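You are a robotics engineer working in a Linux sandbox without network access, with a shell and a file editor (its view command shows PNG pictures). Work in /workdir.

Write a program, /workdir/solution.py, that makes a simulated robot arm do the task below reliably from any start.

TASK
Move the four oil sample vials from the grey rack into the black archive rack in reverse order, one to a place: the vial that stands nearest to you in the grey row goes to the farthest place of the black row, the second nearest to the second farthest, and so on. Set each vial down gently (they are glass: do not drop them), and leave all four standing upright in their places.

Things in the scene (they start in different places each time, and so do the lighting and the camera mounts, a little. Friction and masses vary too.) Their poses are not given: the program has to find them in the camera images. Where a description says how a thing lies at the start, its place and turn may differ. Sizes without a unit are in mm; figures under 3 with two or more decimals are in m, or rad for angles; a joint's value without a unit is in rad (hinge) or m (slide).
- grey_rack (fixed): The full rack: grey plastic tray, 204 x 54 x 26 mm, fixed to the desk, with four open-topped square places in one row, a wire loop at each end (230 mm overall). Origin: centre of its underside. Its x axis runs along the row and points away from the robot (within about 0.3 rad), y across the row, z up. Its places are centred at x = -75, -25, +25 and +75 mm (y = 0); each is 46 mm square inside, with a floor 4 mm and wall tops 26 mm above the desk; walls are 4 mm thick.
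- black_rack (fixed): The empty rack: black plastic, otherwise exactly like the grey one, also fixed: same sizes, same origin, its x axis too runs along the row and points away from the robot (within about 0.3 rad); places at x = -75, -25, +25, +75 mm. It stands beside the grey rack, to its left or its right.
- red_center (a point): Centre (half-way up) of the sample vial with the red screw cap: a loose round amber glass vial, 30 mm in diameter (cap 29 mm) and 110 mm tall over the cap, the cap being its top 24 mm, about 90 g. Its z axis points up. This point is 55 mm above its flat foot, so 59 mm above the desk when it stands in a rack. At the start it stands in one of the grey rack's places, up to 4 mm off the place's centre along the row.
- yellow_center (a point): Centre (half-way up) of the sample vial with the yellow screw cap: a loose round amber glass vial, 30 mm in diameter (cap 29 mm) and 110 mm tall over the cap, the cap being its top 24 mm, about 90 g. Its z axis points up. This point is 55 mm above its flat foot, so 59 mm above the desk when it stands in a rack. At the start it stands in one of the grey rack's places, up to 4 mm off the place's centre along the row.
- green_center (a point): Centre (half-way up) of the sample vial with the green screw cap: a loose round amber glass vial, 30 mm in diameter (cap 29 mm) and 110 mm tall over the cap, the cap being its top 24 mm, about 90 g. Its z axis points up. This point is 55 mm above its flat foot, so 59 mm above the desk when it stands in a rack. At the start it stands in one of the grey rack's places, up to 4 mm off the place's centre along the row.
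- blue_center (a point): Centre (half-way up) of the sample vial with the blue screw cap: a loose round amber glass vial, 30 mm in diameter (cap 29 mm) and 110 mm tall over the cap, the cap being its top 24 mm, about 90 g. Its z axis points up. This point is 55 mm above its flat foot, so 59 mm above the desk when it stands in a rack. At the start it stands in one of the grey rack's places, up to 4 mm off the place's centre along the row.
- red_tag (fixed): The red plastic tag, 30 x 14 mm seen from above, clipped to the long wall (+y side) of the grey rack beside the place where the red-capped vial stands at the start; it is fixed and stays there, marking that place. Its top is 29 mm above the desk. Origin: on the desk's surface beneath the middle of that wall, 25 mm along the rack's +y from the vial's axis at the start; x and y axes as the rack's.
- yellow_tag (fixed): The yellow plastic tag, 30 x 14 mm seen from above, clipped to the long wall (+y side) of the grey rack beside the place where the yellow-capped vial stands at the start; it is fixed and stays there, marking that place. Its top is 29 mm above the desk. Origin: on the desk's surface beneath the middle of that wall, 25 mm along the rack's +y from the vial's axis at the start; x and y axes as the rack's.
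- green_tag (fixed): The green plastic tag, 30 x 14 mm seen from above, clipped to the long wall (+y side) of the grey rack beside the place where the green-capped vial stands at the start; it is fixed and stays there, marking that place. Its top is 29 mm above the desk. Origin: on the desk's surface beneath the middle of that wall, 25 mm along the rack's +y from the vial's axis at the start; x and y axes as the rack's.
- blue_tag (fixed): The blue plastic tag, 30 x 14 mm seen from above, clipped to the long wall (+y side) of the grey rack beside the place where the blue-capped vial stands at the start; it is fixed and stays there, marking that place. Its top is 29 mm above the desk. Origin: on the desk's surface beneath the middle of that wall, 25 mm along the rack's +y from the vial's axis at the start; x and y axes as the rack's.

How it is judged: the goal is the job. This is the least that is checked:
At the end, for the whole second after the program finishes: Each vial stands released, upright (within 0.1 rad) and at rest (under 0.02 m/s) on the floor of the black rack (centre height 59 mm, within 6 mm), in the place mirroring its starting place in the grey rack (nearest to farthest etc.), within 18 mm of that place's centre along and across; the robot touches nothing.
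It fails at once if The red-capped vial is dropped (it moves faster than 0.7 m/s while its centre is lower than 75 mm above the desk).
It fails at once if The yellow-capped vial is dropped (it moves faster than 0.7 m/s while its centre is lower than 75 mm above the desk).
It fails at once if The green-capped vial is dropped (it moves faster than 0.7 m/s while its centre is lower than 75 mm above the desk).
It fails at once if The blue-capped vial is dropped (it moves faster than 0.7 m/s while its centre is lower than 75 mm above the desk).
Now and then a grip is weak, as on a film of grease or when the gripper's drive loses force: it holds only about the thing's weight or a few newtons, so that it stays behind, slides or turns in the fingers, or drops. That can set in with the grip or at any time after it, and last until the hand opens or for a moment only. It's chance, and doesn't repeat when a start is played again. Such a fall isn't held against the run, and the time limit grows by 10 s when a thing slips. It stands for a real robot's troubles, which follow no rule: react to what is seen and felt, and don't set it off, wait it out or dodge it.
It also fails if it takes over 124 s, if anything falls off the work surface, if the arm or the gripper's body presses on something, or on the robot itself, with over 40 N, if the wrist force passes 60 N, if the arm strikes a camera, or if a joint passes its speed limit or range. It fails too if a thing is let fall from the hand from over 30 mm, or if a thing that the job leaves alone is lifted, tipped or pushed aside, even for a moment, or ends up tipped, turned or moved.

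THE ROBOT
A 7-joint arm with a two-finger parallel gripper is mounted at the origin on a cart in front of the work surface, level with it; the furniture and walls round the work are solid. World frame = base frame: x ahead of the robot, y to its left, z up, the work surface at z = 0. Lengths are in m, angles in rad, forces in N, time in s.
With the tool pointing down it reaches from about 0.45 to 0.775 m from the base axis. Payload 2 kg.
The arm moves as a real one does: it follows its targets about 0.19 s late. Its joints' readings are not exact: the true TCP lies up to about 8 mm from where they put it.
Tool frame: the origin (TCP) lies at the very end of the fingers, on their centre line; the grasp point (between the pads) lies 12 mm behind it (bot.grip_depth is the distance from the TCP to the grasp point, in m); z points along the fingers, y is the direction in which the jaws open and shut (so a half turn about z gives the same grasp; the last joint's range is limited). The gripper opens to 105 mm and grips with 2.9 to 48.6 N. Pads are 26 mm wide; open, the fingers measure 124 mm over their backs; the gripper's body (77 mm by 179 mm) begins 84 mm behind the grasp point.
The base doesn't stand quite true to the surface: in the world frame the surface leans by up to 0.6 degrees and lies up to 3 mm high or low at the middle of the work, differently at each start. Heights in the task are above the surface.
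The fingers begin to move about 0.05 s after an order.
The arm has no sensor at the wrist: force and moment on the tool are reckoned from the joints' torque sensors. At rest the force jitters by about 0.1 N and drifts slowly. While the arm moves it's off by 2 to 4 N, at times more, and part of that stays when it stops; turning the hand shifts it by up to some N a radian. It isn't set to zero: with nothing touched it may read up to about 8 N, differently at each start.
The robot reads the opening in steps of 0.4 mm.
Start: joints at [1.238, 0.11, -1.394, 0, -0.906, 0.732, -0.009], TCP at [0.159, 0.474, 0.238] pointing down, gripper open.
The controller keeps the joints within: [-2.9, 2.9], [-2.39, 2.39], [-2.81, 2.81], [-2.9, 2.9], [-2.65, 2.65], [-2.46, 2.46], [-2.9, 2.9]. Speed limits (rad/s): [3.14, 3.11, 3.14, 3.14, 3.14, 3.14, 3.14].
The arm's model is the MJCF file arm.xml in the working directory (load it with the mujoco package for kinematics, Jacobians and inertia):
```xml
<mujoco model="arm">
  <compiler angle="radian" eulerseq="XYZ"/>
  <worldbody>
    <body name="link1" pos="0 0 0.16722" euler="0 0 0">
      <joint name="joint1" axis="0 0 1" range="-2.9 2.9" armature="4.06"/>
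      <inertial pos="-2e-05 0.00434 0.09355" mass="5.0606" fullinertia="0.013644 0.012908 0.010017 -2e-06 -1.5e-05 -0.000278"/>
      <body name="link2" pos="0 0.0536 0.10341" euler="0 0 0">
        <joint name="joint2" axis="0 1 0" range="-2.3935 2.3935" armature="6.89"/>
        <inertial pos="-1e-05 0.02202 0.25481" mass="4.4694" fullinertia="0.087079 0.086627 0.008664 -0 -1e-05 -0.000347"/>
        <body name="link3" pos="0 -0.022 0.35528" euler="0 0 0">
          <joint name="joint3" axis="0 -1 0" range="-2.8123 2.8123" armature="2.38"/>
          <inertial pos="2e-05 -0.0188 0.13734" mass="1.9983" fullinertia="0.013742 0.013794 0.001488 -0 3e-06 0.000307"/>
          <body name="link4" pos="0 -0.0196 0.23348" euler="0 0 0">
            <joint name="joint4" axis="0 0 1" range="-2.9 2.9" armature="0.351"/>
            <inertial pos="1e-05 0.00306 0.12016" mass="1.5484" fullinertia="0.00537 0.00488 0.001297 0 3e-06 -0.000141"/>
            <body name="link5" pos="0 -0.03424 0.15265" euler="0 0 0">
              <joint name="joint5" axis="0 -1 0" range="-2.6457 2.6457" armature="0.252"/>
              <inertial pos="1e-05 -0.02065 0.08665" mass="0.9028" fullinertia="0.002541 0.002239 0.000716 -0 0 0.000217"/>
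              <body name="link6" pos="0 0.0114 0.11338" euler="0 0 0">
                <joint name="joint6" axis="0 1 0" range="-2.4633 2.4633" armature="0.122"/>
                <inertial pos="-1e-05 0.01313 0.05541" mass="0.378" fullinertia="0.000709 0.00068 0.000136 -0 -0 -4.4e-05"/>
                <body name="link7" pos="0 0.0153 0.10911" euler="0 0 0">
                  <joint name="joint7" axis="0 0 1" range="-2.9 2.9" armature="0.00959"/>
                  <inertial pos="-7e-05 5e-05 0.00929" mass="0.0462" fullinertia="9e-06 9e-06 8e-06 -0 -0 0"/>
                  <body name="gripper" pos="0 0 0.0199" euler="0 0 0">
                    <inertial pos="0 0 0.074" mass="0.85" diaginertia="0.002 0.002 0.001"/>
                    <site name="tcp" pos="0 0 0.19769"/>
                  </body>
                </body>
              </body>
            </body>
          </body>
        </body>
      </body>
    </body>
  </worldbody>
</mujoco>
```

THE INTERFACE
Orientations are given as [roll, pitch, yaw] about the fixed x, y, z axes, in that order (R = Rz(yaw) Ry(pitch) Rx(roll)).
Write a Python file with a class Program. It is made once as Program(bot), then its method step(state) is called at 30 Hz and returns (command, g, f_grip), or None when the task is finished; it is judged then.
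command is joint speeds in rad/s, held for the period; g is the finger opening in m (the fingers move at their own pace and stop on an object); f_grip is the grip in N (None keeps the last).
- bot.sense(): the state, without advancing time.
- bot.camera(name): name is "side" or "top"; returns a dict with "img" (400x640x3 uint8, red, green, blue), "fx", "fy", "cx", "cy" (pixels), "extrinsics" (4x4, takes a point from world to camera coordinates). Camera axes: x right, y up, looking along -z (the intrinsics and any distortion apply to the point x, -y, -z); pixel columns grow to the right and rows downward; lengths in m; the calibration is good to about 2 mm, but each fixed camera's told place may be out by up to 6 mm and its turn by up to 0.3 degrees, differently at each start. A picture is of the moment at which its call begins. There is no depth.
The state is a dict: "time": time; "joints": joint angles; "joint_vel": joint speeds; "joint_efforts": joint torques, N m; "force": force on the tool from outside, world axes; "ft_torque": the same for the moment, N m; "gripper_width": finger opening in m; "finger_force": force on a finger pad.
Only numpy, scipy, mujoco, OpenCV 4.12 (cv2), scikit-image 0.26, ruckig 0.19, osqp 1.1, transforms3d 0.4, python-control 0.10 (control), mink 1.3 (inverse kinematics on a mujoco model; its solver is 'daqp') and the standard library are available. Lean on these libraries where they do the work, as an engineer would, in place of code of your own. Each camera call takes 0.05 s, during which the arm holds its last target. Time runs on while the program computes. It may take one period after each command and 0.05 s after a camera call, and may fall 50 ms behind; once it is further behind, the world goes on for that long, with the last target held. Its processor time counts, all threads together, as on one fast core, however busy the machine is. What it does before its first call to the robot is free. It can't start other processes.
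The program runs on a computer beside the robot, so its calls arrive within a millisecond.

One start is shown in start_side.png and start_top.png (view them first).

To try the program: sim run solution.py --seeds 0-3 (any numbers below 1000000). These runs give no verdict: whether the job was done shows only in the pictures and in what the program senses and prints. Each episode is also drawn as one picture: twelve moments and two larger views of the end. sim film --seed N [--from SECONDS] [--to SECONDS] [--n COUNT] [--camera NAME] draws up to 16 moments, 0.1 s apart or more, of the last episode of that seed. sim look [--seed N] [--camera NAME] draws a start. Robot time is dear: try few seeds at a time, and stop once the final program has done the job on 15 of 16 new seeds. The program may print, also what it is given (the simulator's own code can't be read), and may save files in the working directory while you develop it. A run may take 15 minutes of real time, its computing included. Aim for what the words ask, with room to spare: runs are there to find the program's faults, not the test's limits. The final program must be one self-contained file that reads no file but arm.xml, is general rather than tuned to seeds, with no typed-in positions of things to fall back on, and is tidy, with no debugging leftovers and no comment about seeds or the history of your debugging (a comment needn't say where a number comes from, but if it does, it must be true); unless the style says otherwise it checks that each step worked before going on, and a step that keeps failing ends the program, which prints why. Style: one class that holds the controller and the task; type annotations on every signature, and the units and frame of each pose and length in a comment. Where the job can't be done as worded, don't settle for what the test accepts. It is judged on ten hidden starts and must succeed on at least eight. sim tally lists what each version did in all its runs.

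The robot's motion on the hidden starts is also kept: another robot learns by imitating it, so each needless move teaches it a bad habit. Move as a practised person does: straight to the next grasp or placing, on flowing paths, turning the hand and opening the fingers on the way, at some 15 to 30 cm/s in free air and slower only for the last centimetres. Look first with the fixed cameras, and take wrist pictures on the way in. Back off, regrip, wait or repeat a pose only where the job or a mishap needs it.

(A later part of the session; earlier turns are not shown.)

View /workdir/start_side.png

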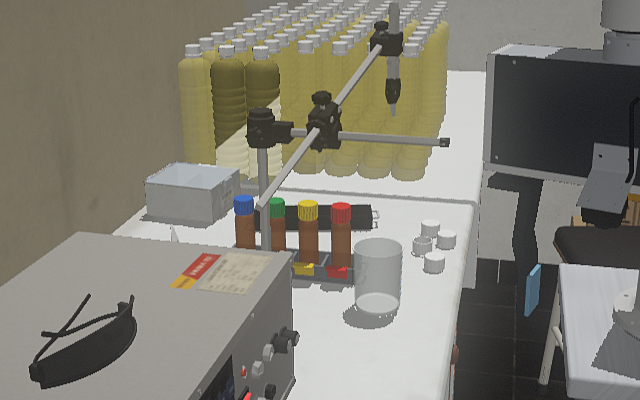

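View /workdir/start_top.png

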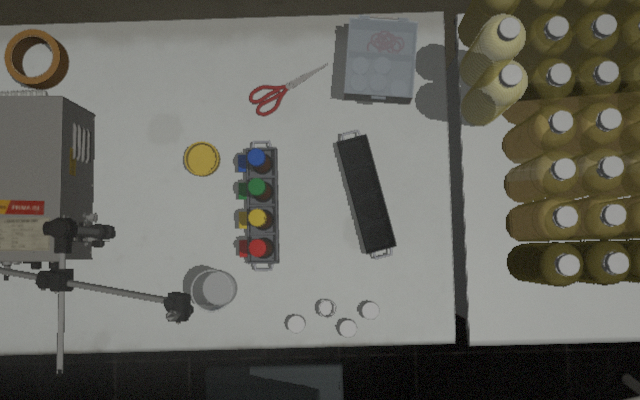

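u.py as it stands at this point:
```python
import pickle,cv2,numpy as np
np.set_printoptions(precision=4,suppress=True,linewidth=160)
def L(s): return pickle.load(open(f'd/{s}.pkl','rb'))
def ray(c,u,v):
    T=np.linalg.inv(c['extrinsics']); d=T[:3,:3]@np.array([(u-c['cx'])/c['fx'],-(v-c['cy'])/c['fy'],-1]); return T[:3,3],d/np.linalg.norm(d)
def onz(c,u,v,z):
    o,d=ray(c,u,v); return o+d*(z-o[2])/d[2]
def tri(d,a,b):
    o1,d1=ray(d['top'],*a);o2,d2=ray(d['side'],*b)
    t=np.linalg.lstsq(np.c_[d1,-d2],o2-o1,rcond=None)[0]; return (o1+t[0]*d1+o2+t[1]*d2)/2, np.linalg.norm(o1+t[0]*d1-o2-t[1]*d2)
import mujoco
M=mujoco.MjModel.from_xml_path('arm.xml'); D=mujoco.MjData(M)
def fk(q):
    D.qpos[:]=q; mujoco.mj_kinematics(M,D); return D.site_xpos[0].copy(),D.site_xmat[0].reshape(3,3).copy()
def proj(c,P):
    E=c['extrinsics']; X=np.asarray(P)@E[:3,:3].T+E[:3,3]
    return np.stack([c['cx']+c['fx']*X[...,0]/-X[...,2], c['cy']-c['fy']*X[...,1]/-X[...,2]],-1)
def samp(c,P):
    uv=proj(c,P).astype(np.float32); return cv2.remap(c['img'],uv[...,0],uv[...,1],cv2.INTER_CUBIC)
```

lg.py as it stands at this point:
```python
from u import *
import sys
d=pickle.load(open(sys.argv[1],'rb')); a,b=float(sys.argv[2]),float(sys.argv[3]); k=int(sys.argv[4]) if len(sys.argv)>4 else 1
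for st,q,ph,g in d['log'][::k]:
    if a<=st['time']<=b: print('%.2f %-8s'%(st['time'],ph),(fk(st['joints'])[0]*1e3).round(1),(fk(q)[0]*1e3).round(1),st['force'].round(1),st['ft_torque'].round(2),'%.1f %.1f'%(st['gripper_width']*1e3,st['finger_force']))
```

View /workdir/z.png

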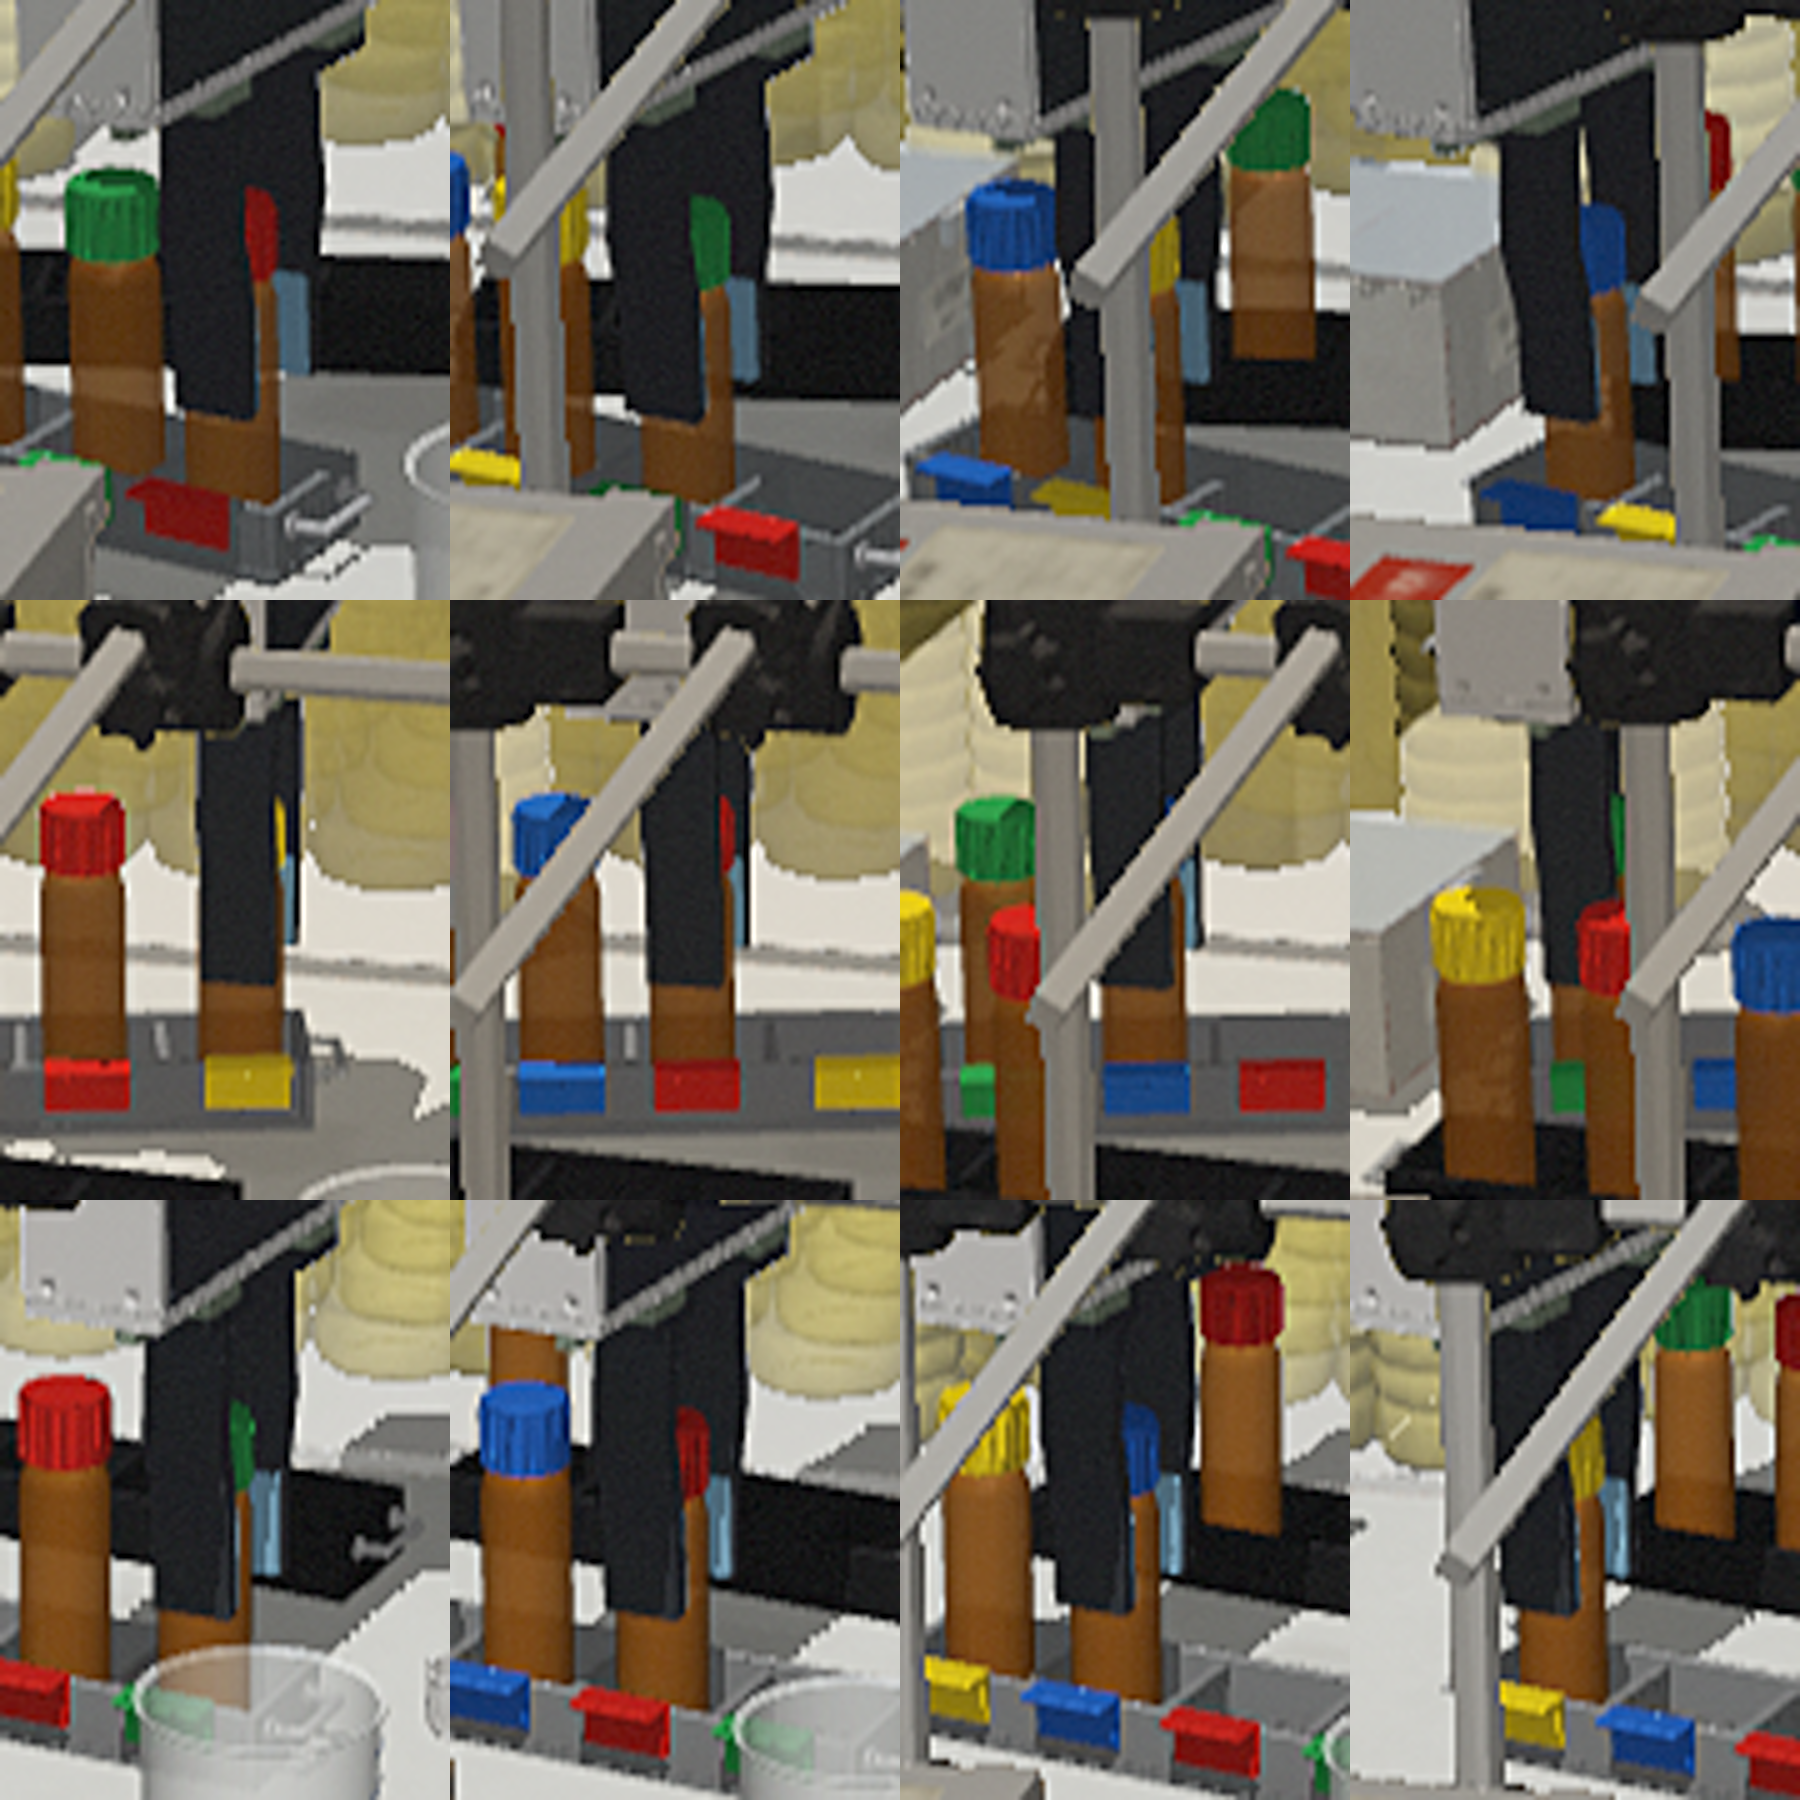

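```bash
cd /workdir; cp solution.py v1.py; python -c "
from u import *
import glob
for f in sorted(glob.glob('logs/*')):
  d=pickle.load(open(f,'rb')); l=d['log']; t=np.array([x[0]['time'] for x in l]); q=np.array([x[0]['joints'] for x in l]); c=np.array([x[1] for x in l]); F=np.array([x[0]['force'] for x in l]); ph=np.array([x[2] for x in l])
  lag=[]
  for j in (0,1,2,4,5,6):
    T=np.arange(0,.35,.005); e=[np.std(q[:,j]-np.interp(t-x,t+1/30,c[:,j])) for x in T]; lag.append((round(T[np.argmin(e)],3).item(),round(min(e)*1e3,1).item()))
  print(lag)
  dev=np.array([F[i]-np.median(F[max(0,i-8):i+1],0) for i in range(len(F))])
  for p in ('approach','carry','lower','rise'): print('  ',p,np.linalg.norm(dev[ph==p],axis=1).max().round(1),dev[ph==p,2].max().round(1),end='')
  print(); print([(round(x[0]['time'],2),round(x[0]['finger_force'],1)) for x in l if x[2] in('carry','lower','touch') and x[0]['finger_force']<19], set(x[0]['gripper_width'] for x in l if x[2] in('carry','lower','touch')))
  print('gaps',[(round(a,2).item(),round(b,3).item()) for a,b in zip(t,np.diff(t)) if b>.04])
"
```

```text
[(0.195, 3.3), (0.19, 4.0), (0.19, 5.5), (0.19, 3.1), (0.19, 4.3), (0.18, 4.6)]
   approach 3.9 2.1   carry 14.5 11.1   lower 3.6 2.0   rise 3.2 0.9
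[] {0.029465}
gaps [(0.0, 0.083), (3.72, 0.083), (5.27, 0.133), (10.83, 0.133), (15.87, 0.133), (20.97, 0.133)]
[(0.195, 3.6), (0.195, 3.9), (0.19, 5.5), (0.19, 3.1), (0.19, 3.9), (0.18, 5.9)]
   approach 2.3 1.7   carry 13.9 11.9   lower 1.9 1.7   rise 3.3 0.9
[(5.73, 8.6), (5.77, 5.3), (5.8, 4.8), (5.83, 4.6), (5.87, 4.6), (5.9, 4.6)] {0.029465}
gaps [(0.0, 0.083), (3.92, 0.083), (5.53, 0.133), (11.0, 0.133), (15.9, 0.133), (20.8, 0.133)]
[(0.19, 3.1), (0.19, 3.3), (0.19, 4.8), (0.19, 3.0), (0.19, 3.6), (0.18, 3.3)]
   approach 3.3 3.0   carry 13.8 11.6   lower 2.6 1.8   rise 3.6 1.3
[(17.57, 14.9), (17.6, 7.6), (17.63, 6.4)] {0.029465, 0.02982}
gaps [(0.0, 0.083), (3.72, 0.083), (5.3, 0.133), (11.2, 0.133), (16.53, 0.133), (21.57, 0.133)]
```

```bash
cd /workdir; python lg.py logs/221546327.pkl 10.6 11.6;python lg.py logs/221543952.pkl 15.6 16.4
```

```text
10.60 approach [ 565.2 -228.4   69.9] [ 565.1 -229.    58. ] [-4.6 -1.1 -1.2] [-0.04  0.06  0.18] 56.1 0.0
10.63 approach [ 565.  -228.5   66.9] [ 565.1 -229.    58. ] [-5.1 -1.7 -0.9] [-0.05  0.1   0.27] 56.1 0.0
10.67 approach [ 564.9 -228.5   64.6] [ 565.1 -229.    58. ] [-5.2 -1.8 -0.7] [-0.06  0.1   0.27] 56.1 0.0
10.70 approach [ 564.9 -228.6   62.9] [ 565.1 -229.    58. ] [-5.3 -1.8 -1. ] [-0.06  0.09  0.28] 56.1 0.0
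10.73 close    [ 565.  -228.7   61.7] [ 565.1 -229.    58. ] [-4.9 -2.2 -0.5] [-0.06  0.13  0.29] 56.1 0.0
10.77 close    [ 565.3 -228.9   60.9] [ 565.1 -229.    58. ] [-5.3 -2.4 -0.4] [-0.07  0.13  0.32] 56.1 0.0
10.80 close    [ 565.8 -229.1   60.4] [ 565.1 -229.    58. ] [-5.  -2.4  0. ] [-0.05  0.14  0.3 ] 55.4 0.0
10.83 close    [ 566.3 -229.3   60. ] [ 565.1 -229.    58. ] [-4.7 -1.9  0. ] [-0.05  0.12  0.25] 52.2 0.0
10.87 close    [ 566.8 -229.6   59.7] [ 565.1 -229.    58. ] [-4.7 -1.7  0.2] [-0.04  0.14  0.24] 47.9 0.0
10.90 close    [ 567.1 -229.7   59.5] [ 565.1 -229.    58. ] [-4.3 -1.9  0.1] [-0.06  0.1   0.25] 42.6 0.0
10.93 close    [ 566.9 -229.7   59.2] [ 565.1 -229.    58. ] [-4.6 -1.9 -0.3] [-0.06  0.09  0.26] 37.3 0.0
10.97 close    [ 566.7 -229.6   59. ] [ 565.1 -229.    58. ] [-4.8 -2.  -0.2] [-0.08  0.13  0.24] 31.6 0.0
11.00 closed   [ 566.6 -229.6   58.9] [ 565.1 -229.    58. ] [-4.4 -1.3  3.1] [0.03 0.07 0.24] 29.5 20.0
11.13 carry    [ 566.7 -229.6   58.9] [ 565.1 -229.    58.1] [-5.2 -0.5  9.1] [0.18 0.24 0.22] 29.5 20.0
11.17 carry    [ 566.8 -229.6   58.9] [ 565.1 -229.    58.3] [-5.2 -0.5  9.8] [0.19 0.26 0.24] 29.5 20.0
11.20 carry    [ 566.8 -229.6   58.9] [ 565.1 -229.    59.1] [-5.4 -0.4 10.5] [0.21 0.3  0.23] 29.5 20.0
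11.23 carry    [ 566.8 -229.6   58.9] [ 565.1 -229.    60.4] [-5.6 -0.5 11.2] [0.23 0.32 0.24] 29.5 20.0
11.27 carry    [ 566.8 -229.6   58.9] [ 565.1 -229.    62.5] [-5.6 -0.5 11.5] [0.23 0.32 0.25] 29.5 20.0
11.30 carry    [ 566.8 -229.6   58.9] [ 565.1 -229.    65.3] [-5.4 -0.7 11. ] [0.2  0.28 0.24] 29.5 20.0
11.33 carry    [ 566.7 -229.6   58.9] [ 565.1 -229.    68.8] [-5.  -0.9  9.3] [0.1  0.2  0.23] 29.5 20.0
11.37 carry    [ 566.6 -229.6   58.9] [ 565.1 -229.    72.7] [-3.9 -1.5  6.6] [-0.04  0.02  0.23] 29.5 20.0
11.40 carry    [ 566.4 -229.5   59. ] [ 565.1 -229.    76.8] [-3.5 -2.3 -0.3] [-0.12 -0.03  0.25] 29.5 20.0
11.43 carry    [ 565.5 -229.1   59.3] [ 565.1 -229.    81. ] [-4.3 -2.4 -2.3] [-0.09  0.03  0.3 ] 29.5 20.0
11.47 carry    [ 564.6 -228.7   60.3] [ 565.1 -229.    85.2] [-3.9 -2.5 -2.2] [-0.07  0.06  0.3 ] 29.5 20.0
11.50 carry    [ 563.9 -228.4   61.8] [ 565.1 -228.9   89.3] [-3.9 -2.6 -2.2] [-0.09  0.03  0.3 ] 29.5 20.0
11.53 carry    [ 563.2 -228.2   64. ] [ 565.  -228.5   93.2] [-4.  -2.9 -3.1] [-0.1  -0.    0.33] 29.5 20.0
11.57 carry    [ 562.6 -227.9   67.1] [ 564.8 -227.5   96.7] [-4.4 -1.9 -3.5] [-0.08 -0.    0.26] 29.5 20.0
11.60 carry    [ 562.4 -227.8   71. ] [ 564.6 -225.6   99.5] [-5.5 -1.5 -3.7] [-0.08 -0.    0.25] 29.5 20.0
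15.60 close    [ 610.4 -117.9   61.6] [ 610.6 -117.7   58. ] [ 7.1 -7.5 -2.7] [-1.16 -1.28  0.5 ] 56.1 0.0
15.63 close    [ 610.8 -117.9   60.8] [ 610.6 -117.7   58. ] [ 7.8 -7.1 -2.7] [-1.1  -1.4   0.52] 56.1 0.0
15.67 close    [ 611.2 -118.    60.3] [ 610.6 -117.7   58. ] [ 8.  -6.9 -3.1] [-1.05 -1.44  0.5 ] 55.4 0.0
15.70 close    [ 611.8 -118.1   60. ] [ 610.6 -117.7   58. ] [ 8.1 -6.3 -2.2] [-0.99 -1.45  0.5 ] 52.2 0.0
15.73 close    [ 612.3 -118.1   59.7] [ 610.6 -117.7   58. ] [ 8.4 -6.5 -2.5] [-1.02 -1.5   0.52] 47.9 0.0
15.77 close    [ 612.7 -118.2   59.5] [ 610.6 -117.7   58. ] [ 8.3 -6.4 -2.7] [-0.96 -1.47  0.48] 42.6 0.0
15.80 close    [ 612.5 -118.2   59.2] [ 610.6 -117.7   58. ] [ 8.  -6.2 -2.9] [-0.94 -1.44  0.49] 37.3 0.0
15.83 close    [ 612.3 -118.1   59. ] [ 610.6 -117.7   58. ] [ 7.5 -6.5 -2.6] [-1.01 -1.34  0.48] 31.6 0.0
15.87 closed   [ 612.2 -118.1   58.9] [ 610.6 -117.7   58. ] [ 7.1 -6.4  1.2] [-0.96 -1.3   0.47] 29.5 20.0
16.00 carry    [ 612.3 -118.1   58.8] [ 610.6 -117.7   58.1] [ 6.3 -5.9  6.5] [-0.89 -1.1   0.45] 29.5 20.0
16.03 carry    [ 612.3 -118.1   58.8] [ 610.6 -117.7   58.3] [ 6.2 -5.9  7.1] [-0.88 -1.08  0.46] 29.5 20.0
16.07 carry    [ 612.3 -118.1   58.8] [ 610.6 -117.7   59.1] [ 6.  -5.9  7.7] [-0.87 -1.05  0.46] 29.5 20.0
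16.10 carry    [ 612.3 -118.1   58.8] [ 610.6 -117.7   60.4] [ 5.9 -5.8  8.6] [-0.87 -1.03  0.46] 29.5 20.0
16.13 carry    [ 612.3 -118.1   58.8] [ 610.6 -117.7   62.5] [ 5.7 -5.8  8.9] [-0.86 -1.    0.46] 29.5 20.0
16.17 carry    [ 612.3 -118.1   58.8] [ 610.6 -117.7   65.3] [ 6.  -5.8  8.4] [-0.86 -1.05  0.46] 29.5 20.0
16.20 carry    [ 612.2 -118.1   58.8] [ 610.6 -117.7   68.8] [ 6.5 -6.   6.7] [-0.9  -1.16  0.47] 29.5 20.0
16.23 carry    [ 612.1 -118.    58.9] [ 610.6 -117.7   72.7] [ 7.5 -6.   4.4] [-0.93 -1.35  0.46] 29.5 20.0
16.27 carry    [ 611.9 -118.    58.9] [ 610.6 -117.7   76.8] [ 8.2 -6.2 -2.4] [-0.94 -1.43  0.46] 29.5 20.0
16.30 carry    [ 611.  -117.8   59.3] [ 610.6 -117.7   81. ] [ 7.5 -6.4 -4.3] [-0.96 -1.34  0.47] 29.5 20.0
16.33 carry    [ 610.  -117.6   60.2] [ 610.6 -117.7   85.2] [ 6.5 -6.1 -3.9] [-0.94 -1.18  0.43] 29.5 20.0
16.37 carry    [ 609.2 -117.5   61.7] [ 610.6 -117.8   89.3] [ 6.2 -6.6 -4.3] [-1.01 -1.13  0.43] 29.5 20.0
16.40 carry    [ 608.6 -117.3   63.9] [ 610.4 -118.2   93.2] [ 6.6 -6.8 -5.6] [-0.99 -1.25  0.46] 29.5 20.0
```

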